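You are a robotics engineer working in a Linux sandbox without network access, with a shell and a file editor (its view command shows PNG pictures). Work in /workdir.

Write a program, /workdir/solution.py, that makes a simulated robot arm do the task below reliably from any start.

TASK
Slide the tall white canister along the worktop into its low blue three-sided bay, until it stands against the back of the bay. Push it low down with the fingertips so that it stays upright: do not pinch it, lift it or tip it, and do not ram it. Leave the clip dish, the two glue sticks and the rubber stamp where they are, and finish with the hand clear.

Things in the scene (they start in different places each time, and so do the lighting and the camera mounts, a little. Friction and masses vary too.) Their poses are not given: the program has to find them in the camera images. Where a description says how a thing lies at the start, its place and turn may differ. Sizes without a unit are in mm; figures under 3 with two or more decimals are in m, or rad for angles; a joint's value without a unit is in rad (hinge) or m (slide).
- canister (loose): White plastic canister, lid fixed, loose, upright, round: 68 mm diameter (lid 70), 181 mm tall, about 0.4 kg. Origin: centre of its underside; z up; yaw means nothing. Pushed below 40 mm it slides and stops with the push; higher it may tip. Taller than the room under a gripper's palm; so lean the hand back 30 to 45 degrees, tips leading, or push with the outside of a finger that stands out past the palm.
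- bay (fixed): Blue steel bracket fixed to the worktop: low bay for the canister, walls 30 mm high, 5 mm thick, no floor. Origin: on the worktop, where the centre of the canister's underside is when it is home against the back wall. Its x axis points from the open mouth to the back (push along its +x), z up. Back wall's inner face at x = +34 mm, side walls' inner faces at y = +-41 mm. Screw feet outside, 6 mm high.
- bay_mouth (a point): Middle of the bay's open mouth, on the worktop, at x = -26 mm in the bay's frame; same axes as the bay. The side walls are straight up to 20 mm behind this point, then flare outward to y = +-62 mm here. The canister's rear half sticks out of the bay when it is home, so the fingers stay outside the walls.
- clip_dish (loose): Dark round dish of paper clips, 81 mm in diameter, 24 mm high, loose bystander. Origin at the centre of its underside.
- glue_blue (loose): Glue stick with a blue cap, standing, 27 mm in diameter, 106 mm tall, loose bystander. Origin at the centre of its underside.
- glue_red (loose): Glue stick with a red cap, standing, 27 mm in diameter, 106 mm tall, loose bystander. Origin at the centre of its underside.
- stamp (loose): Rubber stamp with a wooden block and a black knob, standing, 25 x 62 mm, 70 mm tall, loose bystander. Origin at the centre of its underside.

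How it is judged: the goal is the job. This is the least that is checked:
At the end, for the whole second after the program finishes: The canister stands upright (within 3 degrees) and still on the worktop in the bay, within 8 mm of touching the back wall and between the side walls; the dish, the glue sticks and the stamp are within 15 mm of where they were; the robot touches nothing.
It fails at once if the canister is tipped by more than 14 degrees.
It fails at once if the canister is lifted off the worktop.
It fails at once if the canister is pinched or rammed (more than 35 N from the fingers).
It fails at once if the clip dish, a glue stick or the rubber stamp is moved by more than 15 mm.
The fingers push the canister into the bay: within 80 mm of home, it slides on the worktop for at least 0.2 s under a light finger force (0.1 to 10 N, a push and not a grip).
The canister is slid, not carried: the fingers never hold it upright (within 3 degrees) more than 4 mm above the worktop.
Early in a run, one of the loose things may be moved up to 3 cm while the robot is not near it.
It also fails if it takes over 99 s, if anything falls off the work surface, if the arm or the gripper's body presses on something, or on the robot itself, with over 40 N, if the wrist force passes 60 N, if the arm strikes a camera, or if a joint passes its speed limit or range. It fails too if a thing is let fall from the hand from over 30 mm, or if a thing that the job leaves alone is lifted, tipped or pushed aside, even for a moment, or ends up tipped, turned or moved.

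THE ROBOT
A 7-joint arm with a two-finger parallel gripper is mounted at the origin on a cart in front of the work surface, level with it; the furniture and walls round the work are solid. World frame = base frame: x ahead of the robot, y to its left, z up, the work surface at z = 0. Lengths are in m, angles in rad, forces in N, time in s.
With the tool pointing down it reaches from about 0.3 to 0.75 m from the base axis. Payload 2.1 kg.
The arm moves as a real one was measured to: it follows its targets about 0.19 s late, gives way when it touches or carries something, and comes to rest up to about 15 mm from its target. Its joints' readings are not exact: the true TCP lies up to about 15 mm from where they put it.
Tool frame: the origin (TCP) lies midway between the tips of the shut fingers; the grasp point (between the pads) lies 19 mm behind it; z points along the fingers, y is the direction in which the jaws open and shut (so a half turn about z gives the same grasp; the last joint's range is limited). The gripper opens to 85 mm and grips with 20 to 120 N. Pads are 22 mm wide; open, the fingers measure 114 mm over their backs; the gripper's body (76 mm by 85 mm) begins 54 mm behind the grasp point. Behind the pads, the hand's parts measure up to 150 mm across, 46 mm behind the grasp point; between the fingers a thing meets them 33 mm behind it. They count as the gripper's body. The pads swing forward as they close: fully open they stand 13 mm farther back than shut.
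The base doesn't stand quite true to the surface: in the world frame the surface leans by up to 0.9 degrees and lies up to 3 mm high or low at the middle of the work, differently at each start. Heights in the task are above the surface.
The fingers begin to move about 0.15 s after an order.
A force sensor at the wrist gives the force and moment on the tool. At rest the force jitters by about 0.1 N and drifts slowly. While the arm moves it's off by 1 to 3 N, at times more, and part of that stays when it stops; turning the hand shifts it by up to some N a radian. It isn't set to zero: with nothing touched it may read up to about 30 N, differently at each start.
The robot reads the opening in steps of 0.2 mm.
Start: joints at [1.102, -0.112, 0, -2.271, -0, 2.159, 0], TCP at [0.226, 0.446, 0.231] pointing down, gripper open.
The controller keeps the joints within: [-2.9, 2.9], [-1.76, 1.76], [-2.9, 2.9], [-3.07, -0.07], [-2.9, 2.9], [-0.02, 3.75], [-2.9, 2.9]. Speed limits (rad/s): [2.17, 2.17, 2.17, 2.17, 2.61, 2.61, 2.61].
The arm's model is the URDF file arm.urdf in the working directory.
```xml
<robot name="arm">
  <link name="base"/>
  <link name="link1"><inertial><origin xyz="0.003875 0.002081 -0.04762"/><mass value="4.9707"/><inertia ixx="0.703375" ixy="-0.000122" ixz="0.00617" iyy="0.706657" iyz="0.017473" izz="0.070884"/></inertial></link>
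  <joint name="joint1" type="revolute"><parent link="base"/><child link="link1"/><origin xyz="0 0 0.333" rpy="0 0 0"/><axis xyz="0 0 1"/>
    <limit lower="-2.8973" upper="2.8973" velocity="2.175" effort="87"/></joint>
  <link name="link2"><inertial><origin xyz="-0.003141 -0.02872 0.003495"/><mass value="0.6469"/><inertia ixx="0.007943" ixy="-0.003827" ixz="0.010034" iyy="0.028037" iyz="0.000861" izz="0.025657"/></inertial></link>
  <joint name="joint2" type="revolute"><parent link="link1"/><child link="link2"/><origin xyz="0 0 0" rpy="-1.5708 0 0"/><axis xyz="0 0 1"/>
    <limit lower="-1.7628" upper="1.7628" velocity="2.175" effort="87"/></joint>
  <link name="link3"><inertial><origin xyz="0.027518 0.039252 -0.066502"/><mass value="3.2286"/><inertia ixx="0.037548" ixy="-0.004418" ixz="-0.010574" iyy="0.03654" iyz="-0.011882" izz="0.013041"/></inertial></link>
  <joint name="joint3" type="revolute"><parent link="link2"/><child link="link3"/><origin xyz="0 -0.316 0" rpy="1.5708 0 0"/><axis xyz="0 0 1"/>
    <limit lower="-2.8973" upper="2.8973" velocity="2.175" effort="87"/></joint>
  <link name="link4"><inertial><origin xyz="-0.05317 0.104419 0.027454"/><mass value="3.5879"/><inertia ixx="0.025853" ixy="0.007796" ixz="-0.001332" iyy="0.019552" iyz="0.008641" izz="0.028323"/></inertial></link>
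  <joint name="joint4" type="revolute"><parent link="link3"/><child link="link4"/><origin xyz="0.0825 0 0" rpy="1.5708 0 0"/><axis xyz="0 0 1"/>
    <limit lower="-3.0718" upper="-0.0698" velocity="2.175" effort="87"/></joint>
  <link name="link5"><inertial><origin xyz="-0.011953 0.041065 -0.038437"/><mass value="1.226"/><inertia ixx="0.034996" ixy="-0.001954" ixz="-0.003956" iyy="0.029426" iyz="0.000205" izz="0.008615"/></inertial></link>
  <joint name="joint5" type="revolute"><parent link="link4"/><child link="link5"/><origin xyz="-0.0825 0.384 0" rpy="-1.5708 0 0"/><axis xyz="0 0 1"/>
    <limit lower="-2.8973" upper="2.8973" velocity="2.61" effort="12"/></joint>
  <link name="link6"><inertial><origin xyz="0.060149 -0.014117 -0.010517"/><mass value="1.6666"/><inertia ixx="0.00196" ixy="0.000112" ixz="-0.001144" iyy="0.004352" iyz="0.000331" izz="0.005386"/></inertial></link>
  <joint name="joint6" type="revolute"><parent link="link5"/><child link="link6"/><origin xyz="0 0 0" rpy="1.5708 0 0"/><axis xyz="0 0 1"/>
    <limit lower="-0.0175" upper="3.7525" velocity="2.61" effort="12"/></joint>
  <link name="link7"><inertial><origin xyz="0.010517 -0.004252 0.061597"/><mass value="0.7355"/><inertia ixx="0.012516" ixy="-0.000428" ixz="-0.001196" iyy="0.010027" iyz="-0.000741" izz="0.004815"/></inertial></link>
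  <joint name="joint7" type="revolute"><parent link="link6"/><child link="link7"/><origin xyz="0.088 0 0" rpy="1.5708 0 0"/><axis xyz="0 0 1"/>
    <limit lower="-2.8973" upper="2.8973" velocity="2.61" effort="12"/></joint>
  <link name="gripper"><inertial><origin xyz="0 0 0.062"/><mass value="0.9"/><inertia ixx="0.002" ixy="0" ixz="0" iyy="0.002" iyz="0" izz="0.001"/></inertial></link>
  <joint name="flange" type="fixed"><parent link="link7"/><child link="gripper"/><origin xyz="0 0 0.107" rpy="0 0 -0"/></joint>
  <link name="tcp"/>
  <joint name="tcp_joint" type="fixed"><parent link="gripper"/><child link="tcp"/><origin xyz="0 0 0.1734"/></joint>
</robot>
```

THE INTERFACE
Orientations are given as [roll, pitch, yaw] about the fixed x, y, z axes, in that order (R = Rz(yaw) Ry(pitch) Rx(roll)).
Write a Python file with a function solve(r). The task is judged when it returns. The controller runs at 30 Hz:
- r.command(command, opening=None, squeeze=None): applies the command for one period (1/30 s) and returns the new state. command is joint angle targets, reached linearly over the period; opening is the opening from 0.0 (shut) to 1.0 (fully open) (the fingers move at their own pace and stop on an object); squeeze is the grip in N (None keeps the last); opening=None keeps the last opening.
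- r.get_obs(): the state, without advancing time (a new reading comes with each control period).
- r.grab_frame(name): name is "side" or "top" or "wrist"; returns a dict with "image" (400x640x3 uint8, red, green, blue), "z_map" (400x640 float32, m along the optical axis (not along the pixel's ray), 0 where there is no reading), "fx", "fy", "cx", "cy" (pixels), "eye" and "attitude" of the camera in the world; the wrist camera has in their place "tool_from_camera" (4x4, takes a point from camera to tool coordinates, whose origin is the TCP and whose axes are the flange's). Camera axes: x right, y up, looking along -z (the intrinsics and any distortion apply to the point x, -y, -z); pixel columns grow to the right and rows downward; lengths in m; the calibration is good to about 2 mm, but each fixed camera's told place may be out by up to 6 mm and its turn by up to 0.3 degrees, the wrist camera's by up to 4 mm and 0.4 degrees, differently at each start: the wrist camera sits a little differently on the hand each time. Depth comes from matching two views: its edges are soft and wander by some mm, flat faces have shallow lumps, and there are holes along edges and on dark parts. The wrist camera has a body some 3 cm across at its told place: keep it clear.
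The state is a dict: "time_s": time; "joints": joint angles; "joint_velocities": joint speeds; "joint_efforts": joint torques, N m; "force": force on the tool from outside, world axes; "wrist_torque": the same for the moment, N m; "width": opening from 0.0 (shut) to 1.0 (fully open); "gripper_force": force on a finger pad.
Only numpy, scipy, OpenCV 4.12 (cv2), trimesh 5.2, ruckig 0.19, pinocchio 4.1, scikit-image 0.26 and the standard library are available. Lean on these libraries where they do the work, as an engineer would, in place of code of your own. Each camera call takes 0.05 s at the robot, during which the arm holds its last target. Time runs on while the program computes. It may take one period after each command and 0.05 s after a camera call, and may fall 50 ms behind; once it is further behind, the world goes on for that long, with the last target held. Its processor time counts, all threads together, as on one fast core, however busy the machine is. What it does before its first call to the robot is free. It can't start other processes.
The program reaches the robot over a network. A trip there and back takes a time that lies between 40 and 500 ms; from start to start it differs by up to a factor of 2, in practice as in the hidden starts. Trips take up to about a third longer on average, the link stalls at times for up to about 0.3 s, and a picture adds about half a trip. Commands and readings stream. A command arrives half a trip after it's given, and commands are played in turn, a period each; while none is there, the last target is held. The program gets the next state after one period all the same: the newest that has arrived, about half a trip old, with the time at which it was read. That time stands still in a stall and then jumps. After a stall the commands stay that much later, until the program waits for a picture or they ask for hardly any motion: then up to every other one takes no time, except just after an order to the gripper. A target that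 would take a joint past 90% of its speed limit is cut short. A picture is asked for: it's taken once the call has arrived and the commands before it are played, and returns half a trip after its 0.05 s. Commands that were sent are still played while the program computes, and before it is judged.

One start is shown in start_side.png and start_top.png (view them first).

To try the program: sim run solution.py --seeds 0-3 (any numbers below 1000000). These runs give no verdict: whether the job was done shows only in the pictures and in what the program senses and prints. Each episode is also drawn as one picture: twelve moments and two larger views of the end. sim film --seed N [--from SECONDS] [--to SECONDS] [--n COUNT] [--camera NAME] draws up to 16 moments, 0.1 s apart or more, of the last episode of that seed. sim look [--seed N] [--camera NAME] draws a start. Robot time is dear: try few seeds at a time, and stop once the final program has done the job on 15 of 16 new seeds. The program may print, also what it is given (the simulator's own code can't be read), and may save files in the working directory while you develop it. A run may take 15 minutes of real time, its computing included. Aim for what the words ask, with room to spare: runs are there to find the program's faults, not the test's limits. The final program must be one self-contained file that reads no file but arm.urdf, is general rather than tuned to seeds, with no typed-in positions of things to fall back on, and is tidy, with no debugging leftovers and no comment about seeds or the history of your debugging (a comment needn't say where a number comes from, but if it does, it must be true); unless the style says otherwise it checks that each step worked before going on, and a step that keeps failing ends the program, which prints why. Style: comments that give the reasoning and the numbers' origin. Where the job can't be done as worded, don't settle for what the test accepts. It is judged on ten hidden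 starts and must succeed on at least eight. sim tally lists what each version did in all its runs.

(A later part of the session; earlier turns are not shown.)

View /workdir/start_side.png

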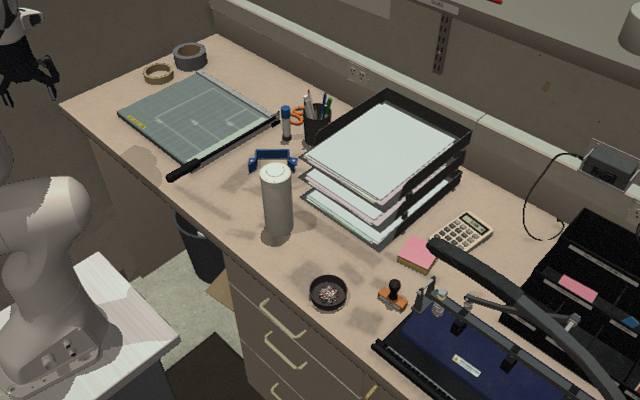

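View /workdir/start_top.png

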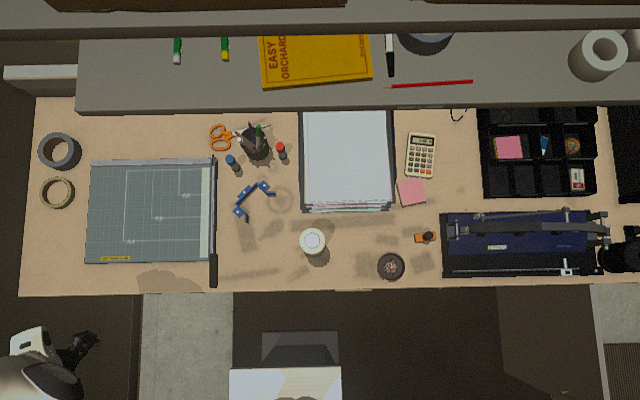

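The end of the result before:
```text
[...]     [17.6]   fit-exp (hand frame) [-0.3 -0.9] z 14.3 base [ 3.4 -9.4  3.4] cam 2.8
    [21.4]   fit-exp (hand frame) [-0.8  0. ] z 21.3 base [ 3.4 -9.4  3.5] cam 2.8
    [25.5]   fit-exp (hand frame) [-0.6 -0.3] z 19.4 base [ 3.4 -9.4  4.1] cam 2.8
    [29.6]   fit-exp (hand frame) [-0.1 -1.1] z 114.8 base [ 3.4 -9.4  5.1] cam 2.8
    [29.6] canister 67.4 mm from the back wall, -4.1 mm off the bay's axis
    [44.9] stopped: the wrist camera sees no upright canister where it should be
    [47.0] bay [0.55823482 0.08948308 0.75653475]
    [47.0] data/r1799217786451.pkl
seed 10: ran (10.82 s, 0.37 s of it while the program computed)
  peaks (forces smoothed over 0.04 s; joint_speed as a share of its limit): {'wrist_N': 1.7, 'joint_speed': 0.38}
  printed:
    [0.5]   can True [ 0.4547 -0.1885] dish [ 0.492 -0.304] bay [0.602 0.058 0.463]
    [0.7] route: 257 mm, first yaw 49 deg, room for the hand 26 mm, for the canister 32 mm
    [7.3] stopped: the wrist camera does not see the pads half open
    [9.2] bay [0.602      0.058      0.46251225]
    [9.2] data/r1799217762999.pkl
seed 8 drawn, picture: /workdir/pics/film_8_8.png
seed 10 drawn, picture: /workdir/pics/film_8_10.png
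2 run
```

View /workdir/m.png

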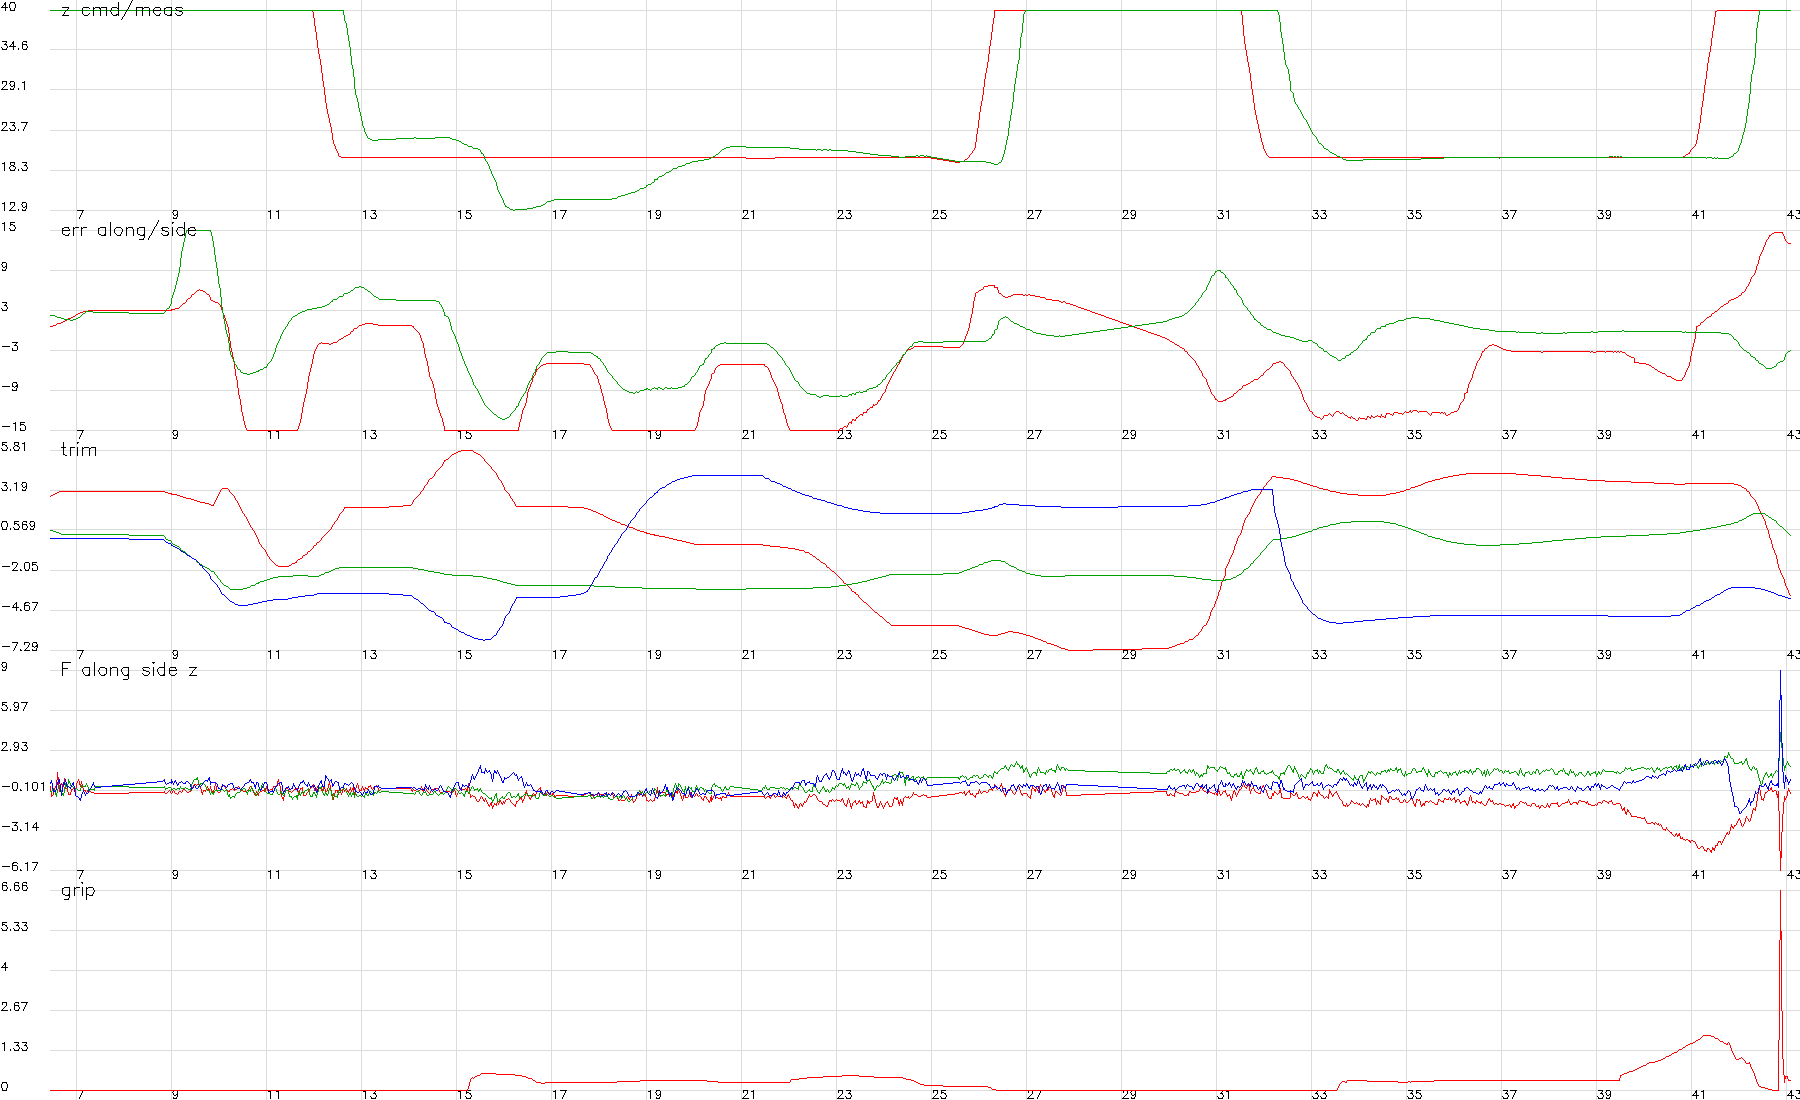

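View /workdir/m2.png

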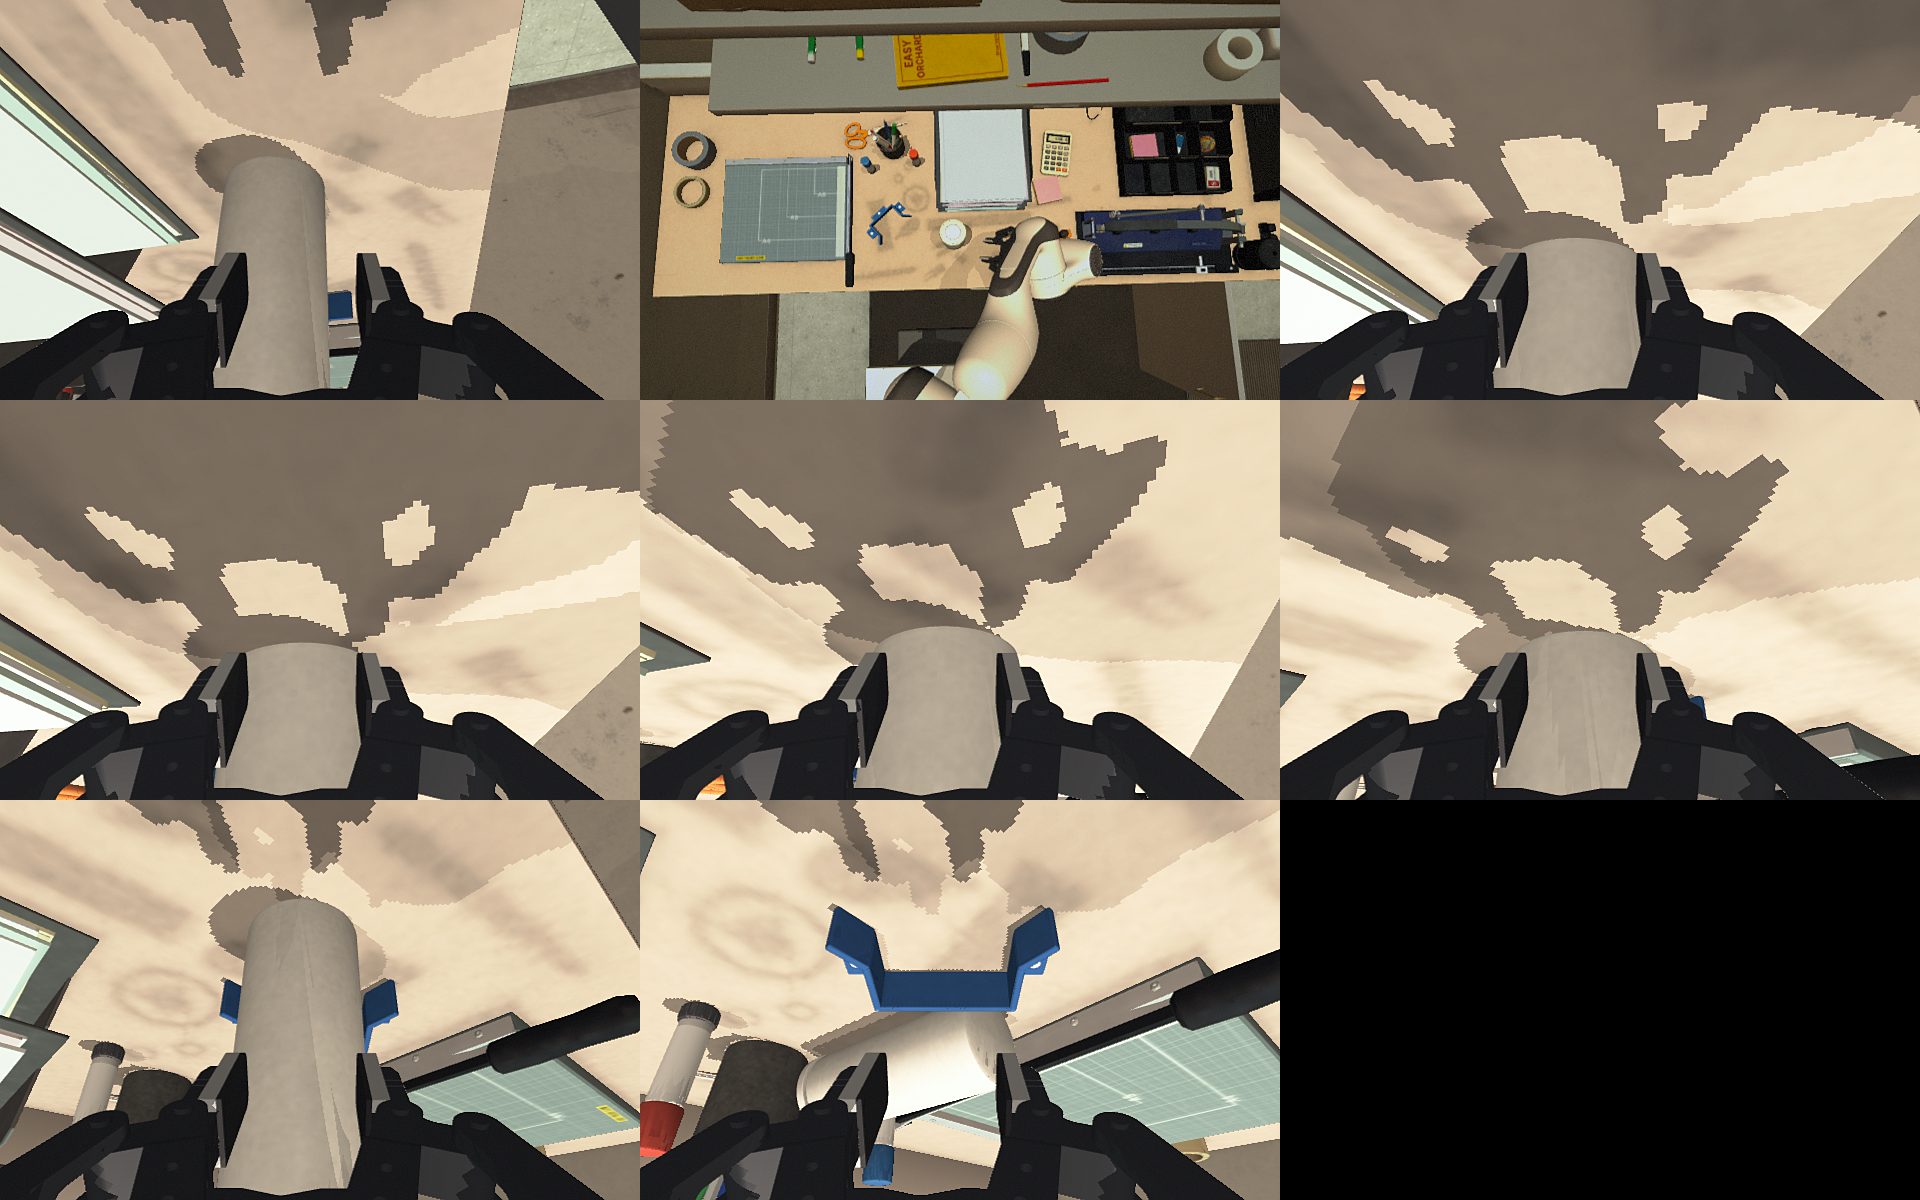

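```bash
cd /workdir; sim film --seed 8 --from 40.6 --to 43.4 --n 12 --camera side; cat > t4.py <<'E'
import glob,pickle,numpy as np,solution as S
for fn in sorted(glob.glob('data/r*.pkl')):
  log,fr=pickle.load(open(fn,'rb'))
  for n,f,o,tb in [x for x in fr if x[0]=='wrist'][:2]:
    p=S.apply(f['tool_from_camera'],S.back_project(f))[f['z_map']>0];x,y,z=p.T
    pads=(abs(x)<.006)&(z>-.032)&(z<-.01)&(abs(abs(y)-.02)<.008)
    print(fn,o['width'],[( (pads&(s*y>0)).sum(),np.percentile(y[pads&(s*y>0)],[10,50,90]).round(4) if (pads&(s*y>0)).any() else 0) for s in(-1,1)])
    m=(abs(x)<.02)&(z>-.032)&(z<-.01)&(abs(abs(y)-.02)<.012)
    print('    ',[(np.percentile(s*y[m&(s*y>0)],[1,5,10,25]).round(4),np.percentile(x[m&(s*y>0)],[10,50]).round(4)) for s in(-1,1)])
E
python3 t4.py
```

```text
picture: /workdir/pics/part_0_8.png
data/r1799217640415.pkl 0.47065573770491803 [(np.int64(201), array([-0.0198, -0.0197, -0.0195])), (np.int64(456), array([0.0202, 0.0205, 0.0208]))]
     [(array([0.0194, 0.0196, 0.0196, 0.0198]), array([-0.0138, -0.0123])), (array([0.0199, 0.0201, 0.0202, 0.0204]), array([-0.0141, -0.0105]))]
data/r1799217640415.pkl 0.47065573770491803 [(np.int64(197), array([-0.0199, -0.0198, -0.0196])), (np.int64(464), array([0.0203, 0.0206, 0.0208]))]
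     [(array([0.0196, 0.0197, 0.0197, 0.0199]), array([-0.0139, -0.0124])), (array([0.0201, 0.0202, 0.0203, 0.0205]), array([-0.0141, -0.0101]))]
data/r1799217723055.pkl 0.47065573770491803 [(np.int64(201), array([-0.0198, -0.0197, -0.0195])), (np.int64(456), array([0.0202, 0.0205, 0.0208]))]
     [(array([0.0194, 0.0196, 0.0196, 0.0198]), array([-0.0138, -0.0123])), (array([0.0199, 0.0201, 0.0202, 0.0204]), array([-0.0141, -0.0105]))]
data/r1799217723055.pkl 0.47065573770491803 [(np.int64(212), array([-0.0199, -0.0197, -0.0195])), (np.int64(421), array([0.0203, 0.0206, 0.0209]))]
     [(array([0.0195, 0.0196, 0.0197, 0.0199]), array([-0.0138, -0.0119])), (array([0.0201, 0.0203, 0.0204, 0.0206]), array([-0.014 , -0.0102]))]
data/r1799217762999.pkl 0.47065573770491803 [(np.int64(354), array([-0.0271, -0.0242, -0.0162])), (np.int64(461), array([0.0237, 0.0239, 0.0241]))]
     [(array([0.0161, 0.0162, 0.0163, 0.0169]), array([-0.0089, -0.008 ])), (array([0.0236, 0.0237, 0.0238, 0.024 ]), array([-0.0088, -0.0056]))]
data/r1799217786451.pkl 0.47065573770491803 [(np.int64(228), array([-0.0274, -0.0172, -0.0171])), (np.int64(498), array([0.0226, 0.0228, 0.023 ]))]
     [(array([0.017 , 0.0171, 0.0172, 0.0182]), array([-0.01  , -0.0077])), (array([0.0224, 0.0226, 0.0226, 0.0228]), array([-0.0102, -0.0067]))]
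data/r1799217786451.pkl 0.47065573770491803 [(np.int64(289), array([-0.0274, -0.0174, -0.017 ])), (np.int64(487), array([0.0224, 0.0228, 0.0231]))]
     [(array([0.0169, 0.0171, 0.0172, 0.0179]), array([-0.01  , -0.0068])), (array([0.0223, 0.0225, 0.0226, 0.0228]), array([-0.0103, -0.0074]))]
```

View /workdir/pics/part_0_8.png

```bash
cd /workdir; cat > t5.py <<'E'
import glob,pickle,numpy as np,solution as S
log,fr=pickle.load(open('data/r1799217786451.pkl','rb'))
bay=np.array([0.55823482,0.08948308,0.75653475]);F0=[l[1]['force'] for l in log if 31<l[1]['time_s']<32];F0=np.mean(F0,0)
for l in [l for l in log if 38.8<l[1]['time_s']<43][::3]:
    print(round(l[1]['time_s'],2),(S.to_bay(bay,l[2][:2])*1e3).round(1),round(l[2][2]*1e3,1),'|',(S.to_bay(bay,l[3][:2])*1e3).round(1),round(l[3][2]*1e3,1),((l[1]['force']-F0)[:2]@S.turn(bay[2])).round(1),round((l[1]['force']-F0)[2],1),round(l[1]['gripper_force'],2))
E
python3 t5.py
```

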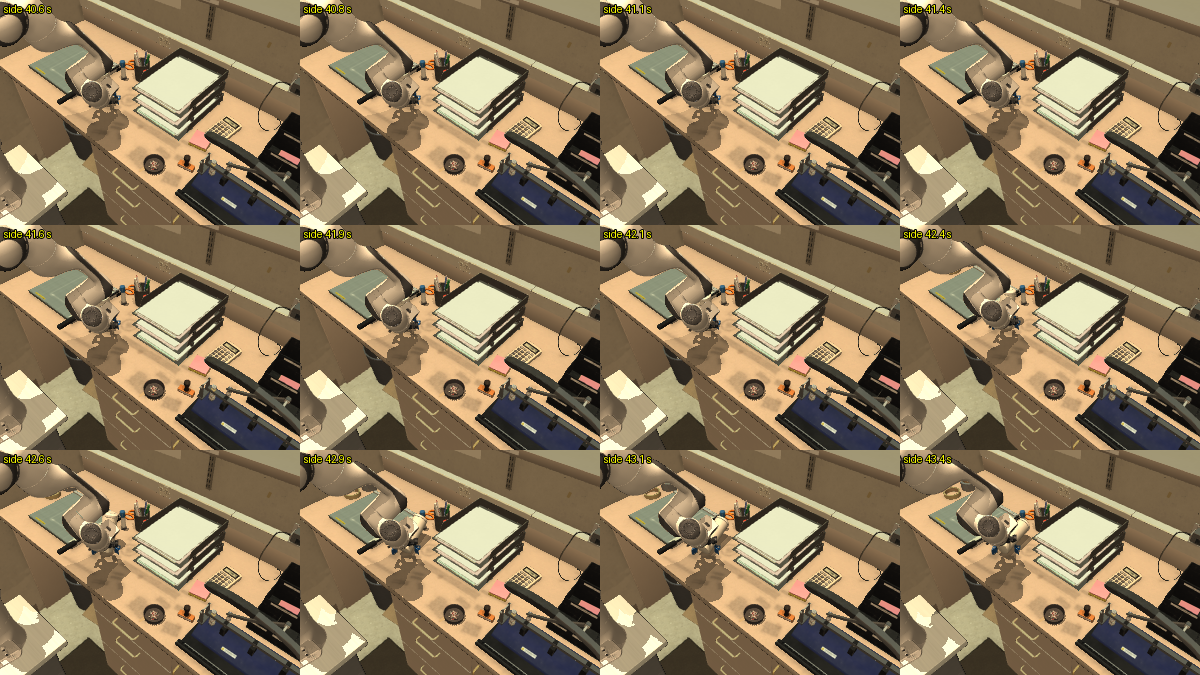

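```text
38.83 [ 3.5 -0. ] 20.0 | [ 0.3 -0.3] 20.1 [-0.8  0.1] -0.1 0.33
38.91 [ 3.9 -0. ] 20.0 | [ 0.6 -0.3] 20.0 [-1.1 -0.1] -0.0 0.33
39.02 [ 4.3 -0. ] 20.0 | [ 1.  -0.3] 20.1 [-1.1 -0.3] -0.1 0.33
39.12 [ 4.7 -0. ] 20.0 | [ 1.4 -0.2] 20.1 [-0.9 -0.1] 0.1 0.33
39.23 [ 5.1 -0. ] 20.0 | [ 1.9 -0.2] 20.0 [-0.8  0.1] -0.2 0.33
39.32 [ 5.5 -0. ] 20.0 | [ 2.2 -0.2] 20.1 [-0.7  0. ] 0.0 0.33
39.42 [ 5.9 -0. ] 20.0 | [ 2.6 -0.2] 20.0 [-0.9 -0.1] -0.2 0.33
39.52 [ 6.3 -0. ] 20.0 | [ 3.  -0.2] 20.1 [-1.  -0.1] -0.1 0.47
39.62 [ 6.7 -0. ] 20.0 | [ 3.2 -0.2] 20.0 [-1.7  0.4] 0.2 0.55
39.73 [ 7.1 -0. ] 20.0 | [ 3.2 -0.2] 20.0 [-1.7  0.4] 0.2 0.61
39.8 [ 7.5 -0. ] 20.0 | [ 3.2 -0.2] 20.0 [-1.9  0.2] 0.3 0.66
39.8 [ 7.9 -0. ] 20.0 | [ 3.2 -0.2] 20.0 [-1.9  0.2] 0.3 0.66
40.02 [ 8.3 -0. ] 20.0 | [ 3.3 -0.2] 20.0 [-2.   0.3] 0.5 0.83
40.12 [ 8.7 -0. ] 20.0 | [ 3.3 -0.2] 20.0 [-2.5  0.2] 0.6 0.9
40.23 [ 9.1 -0. ] 20.0 | [ 3.3 -0.2] 20.0 [-2.5 -0. ] 0.7 0.92
40.32 [ 9.5 -0. ] 20.0 | [ 3.3 -0.3] 20.0 [-2.5  0.2] 0.6 0.97
40.42 [ 9.9 -0. ] 20.0 | [ 3.4 -0.2] 20.0 [-2.9  0.3] 0.9 1.04
40.51 [10.3 -0. ] 20.0 | [ 3.4 -0.3] 20.0 [-2.9  0.3] 1.1 1.11
40.62 [10.7 -0. ] 20.0 | [ 3.4 -0.3] 20.0 [-3.3  0.2] 1.1 1.2
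40.73 [11.1 -0. ] 20.0 | [ 3.5 -0.3] 20.0 [-3.4  0.1] 1.1 1.29
40.82 [10.9 -0. ] 20.1 | [ 3.5 -0.3] 20.0 [-3.5  0.4] 1.0 1.39
40.91 [ 9.6 -0. ] 20.4 | [ 3.5 -0.3] 20.0 [-3.7  0.4] 1.2 1.47
41.02 [ 7. -0.] 21.0 | [ 3.5 -0.3] 20.0 [-3.7  0.5] 1.4 1.56
41.12 [ 3.1 -0. ] 22.0 | [ 3.6 -0.3] 20.0 [-4.1  0.6] 1.6 1.65
41.23 [ 2.5 -0. ] 26.5 | [ 3.6 -0.4] 20.0 [-4.2  0.4] 1.6 1.76
41.33 [ 2. -0.] 30.9 | [ 3.6 -0.4] 19.9 [-4.5  0.6] 1.9 1.83
41.42 [ 1.4 -0. ] 35.4 | [ 3.6 -0.4] 19.9 [-4.6  0.8] 1.7 1.79
41.52 [ 0.8 -0. ] 39.9 | [ 3.6 -0.4] 19.9 [-4.1  0.8] 1.9 1.73
41.62 [ 0.2 -0. ] 44.3 | [ 3.6 -0.4] 19.9 [-3.8  0.9] 1.8 1.63
41.7 [-0.3 -0. ] 48.8 | [ 3.5 -0.5] 19.9 [-3.5  1.2] 2.0 1.55
41.82 [-0.9 -0. ] 53.2 | [ 3.5 -0.6] 20.0 [-3.2  1.3] 0.4 1.55
41.92 [-1.5 -0. ] 57.7 | [ 3.2 -1.4] 20.5 [-2.6  0.7] -1.6 1.1
42.02 [-2.1 -0. ] 62.2 | [ 3.  -2.3] 21.5 [-2.1  0.7] -2.1 1.06
42.12 [-2.7 -0. ] 66.6 | [ 3.2 -3. ] 23.6 [-2.4  0.7] -1.7 0.97
42.23 [-3.2 -0. ] 71.1 | [ 3.8 -3.6] 27.8 [-2.3  0.3] -1.0 0.91
42.31 [-3.8 -0. ] 75.6 | [ 4.4 -4.1] 32.1 [-1.3  0.4] -1.1 0.62
42.42 [-4.4 -0. ] 80.0 | [ 5.6 -4.7] 38.7 [ 0.1 -0.2] -0.4 0.19
42.52 [-5. -0.] 84.5 | [ 7.2 -5.4] 45.5 [-0.7 -0.5] -0.1 0.07
42.62 [-5.5 -0. ] 88.9 | [ 8.2 -5.8] 51.8 [ 0.  -0.4] -0.3 0.03
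42.73 [-6.1 -0. ] 93.4 | [ 8.4 -5.7] 57.6 [-0.  -0.4] 0.1 0.0
42.82 [-6.7 -0. ] 97.9 | [ 8.  -5.1] 62.3 [-0.5  0.1] 0.1 0.0
42.92 [-7.3 -0. ] 102.3 | [ 7.4 -4.8] 66.0 [-2.2  1.4] 1.4 1.3
```

```bash
cd /workdir; cat > idn.py <<'E'
import glob,pickle,numpy as np,pinocchio as pin,solution as S
from scipy.optimize import least_squares
from scipy.ndimage import uniform_filter1d as uf
np.set_printoptions(linewidth=200,suppress=True,precision=3)
k=S.Kinematics();G=k.model.getFrameId('gripper')
def data(fn):
    log=pickle.load(open(fn,'rb'))[0]
    qc=np.array([l[0] for l in log]);q=np.array([l[1]['joints'] for l in log]);v=uf(np.array([l[1]['joint_velocities'] for l in log]),3,axis=0);gf=np.array([l[1]['gripper_force'] for l in log])
    vc=np.gradient(qc,axis=0)*30
    d=min(range(4,30),key=lambda d:((vc[:-d]-v[d:])**2).mean())
    e=qc[:-d]-q[d:];q=q[d:];v=v[d:];vc=vc[:-d];gf=gf[d:]
    ok=(abs(v).max(1)<.35)&(abs(v-vc).max(1)<.05)&(abs(v).max(1)>.02)&(gf<.05)
    J=np.array([pin.computeFrameJacobian(k.model,k.data,x,G,pin.LOCAL_WORLD_ALIGNED) for x in q[ok]])
    print(fn,d,ok.sum());return e[ok],v[ok],J
for fn in['data/ex.pkl','data/r1799217723055.pkl','data/r1799217786451.pkl']:
  e,v,J=data(fn);mv=abs(v)>.012
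  for kx in(400,750):
    K=np.diag([40,30,50,25,35,25,10.])+np.einsum('nij,i,nik->njk',J,np.array([kx]*3+[15]*3),J)
    tau=np.einsum('njk,nk->nj',K,e)
    print(kx,'pos',np.array([np.median(tau[v[:,j]>.012,j]) for j in range(7)]),'neg',np.array([np.median(tau[v[:,j]<-.012,j]) for j in range(7)]))
    print('    sd',np.array([(tau[:,j]*np.sign(v[:,j]))[mv[:,j]].std() for j in range(7)]))
E
python3 idn.py
```

```text
data/ex.pkl 14 612
400 pos [0.632 1.295 0.122 0.555 0.866 0.453 0.361] neg [-0.008 -1.038 -0.569 -1.1   -0.796 -0.765 -0.313]
    sd [1.056 0.4   0.688 0.341 0.126 0.204 0.064]
750 pos [0.434 1.851 0.083 0.699 0.882 0.339 0.361] neg [ 0.043 -1.321 -0.864 -1.687 -0.804 -0.628 -0.313]
    sd [1.741 0.632 1.124 0.534 0.151 0.22  0.064]
data/r1799217723055.pkl 15 262
400 pos [ 0.069  0.979 -0.094  0.69   0.608  0.443  0.311] neg [-0.715 -0.984 -0.579 -0.898 -0.543    nan -0.266]
    sd [0.423 0.595 0.392 0.509 0.15  0.238 0.059]
750 pos [ 0.135  1.397 -0.17   0.85   0.596  0.51   0.311] neg [-0.843 -1.326 -0.556 -1.189 -0.506    nan -0.266]
    sd [0.623 0.828 0.507 0.746 0.159 0.329 0.059]
data/r1799217786451.pkl 20 330
400 pos [ 0.039  0.272 -0.399  0.714  0.6    0.621  0.179] neg [-0.689 -0.714  0.313 -0.933 -0.545 -0.835 -0.174]
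    sd [0.584 1.202 0.452 1.107 0.254 0.289 0.094]
750 pos [-0.005  0.368 -0.617  1.026  0.612  0.739  0.179] neg [-0.838 -0.926  0.461 -1.402 -0.503 -0.606 -0.174]
    sd [0.884 1.955 0.685 1.833 0.273 0.294 0.094]
numpy/_core/fromnumeric.py:3860: RuntimeWarning: Mean of empty slice.
  return _methods._mean(a, axis=axis, dtype=dtype,
numpy/_core/_methods.py:144: RuntimeWarning: invalid value encountered in scalar divide
  ret = ret.dtype.type(ret / rcount)
```

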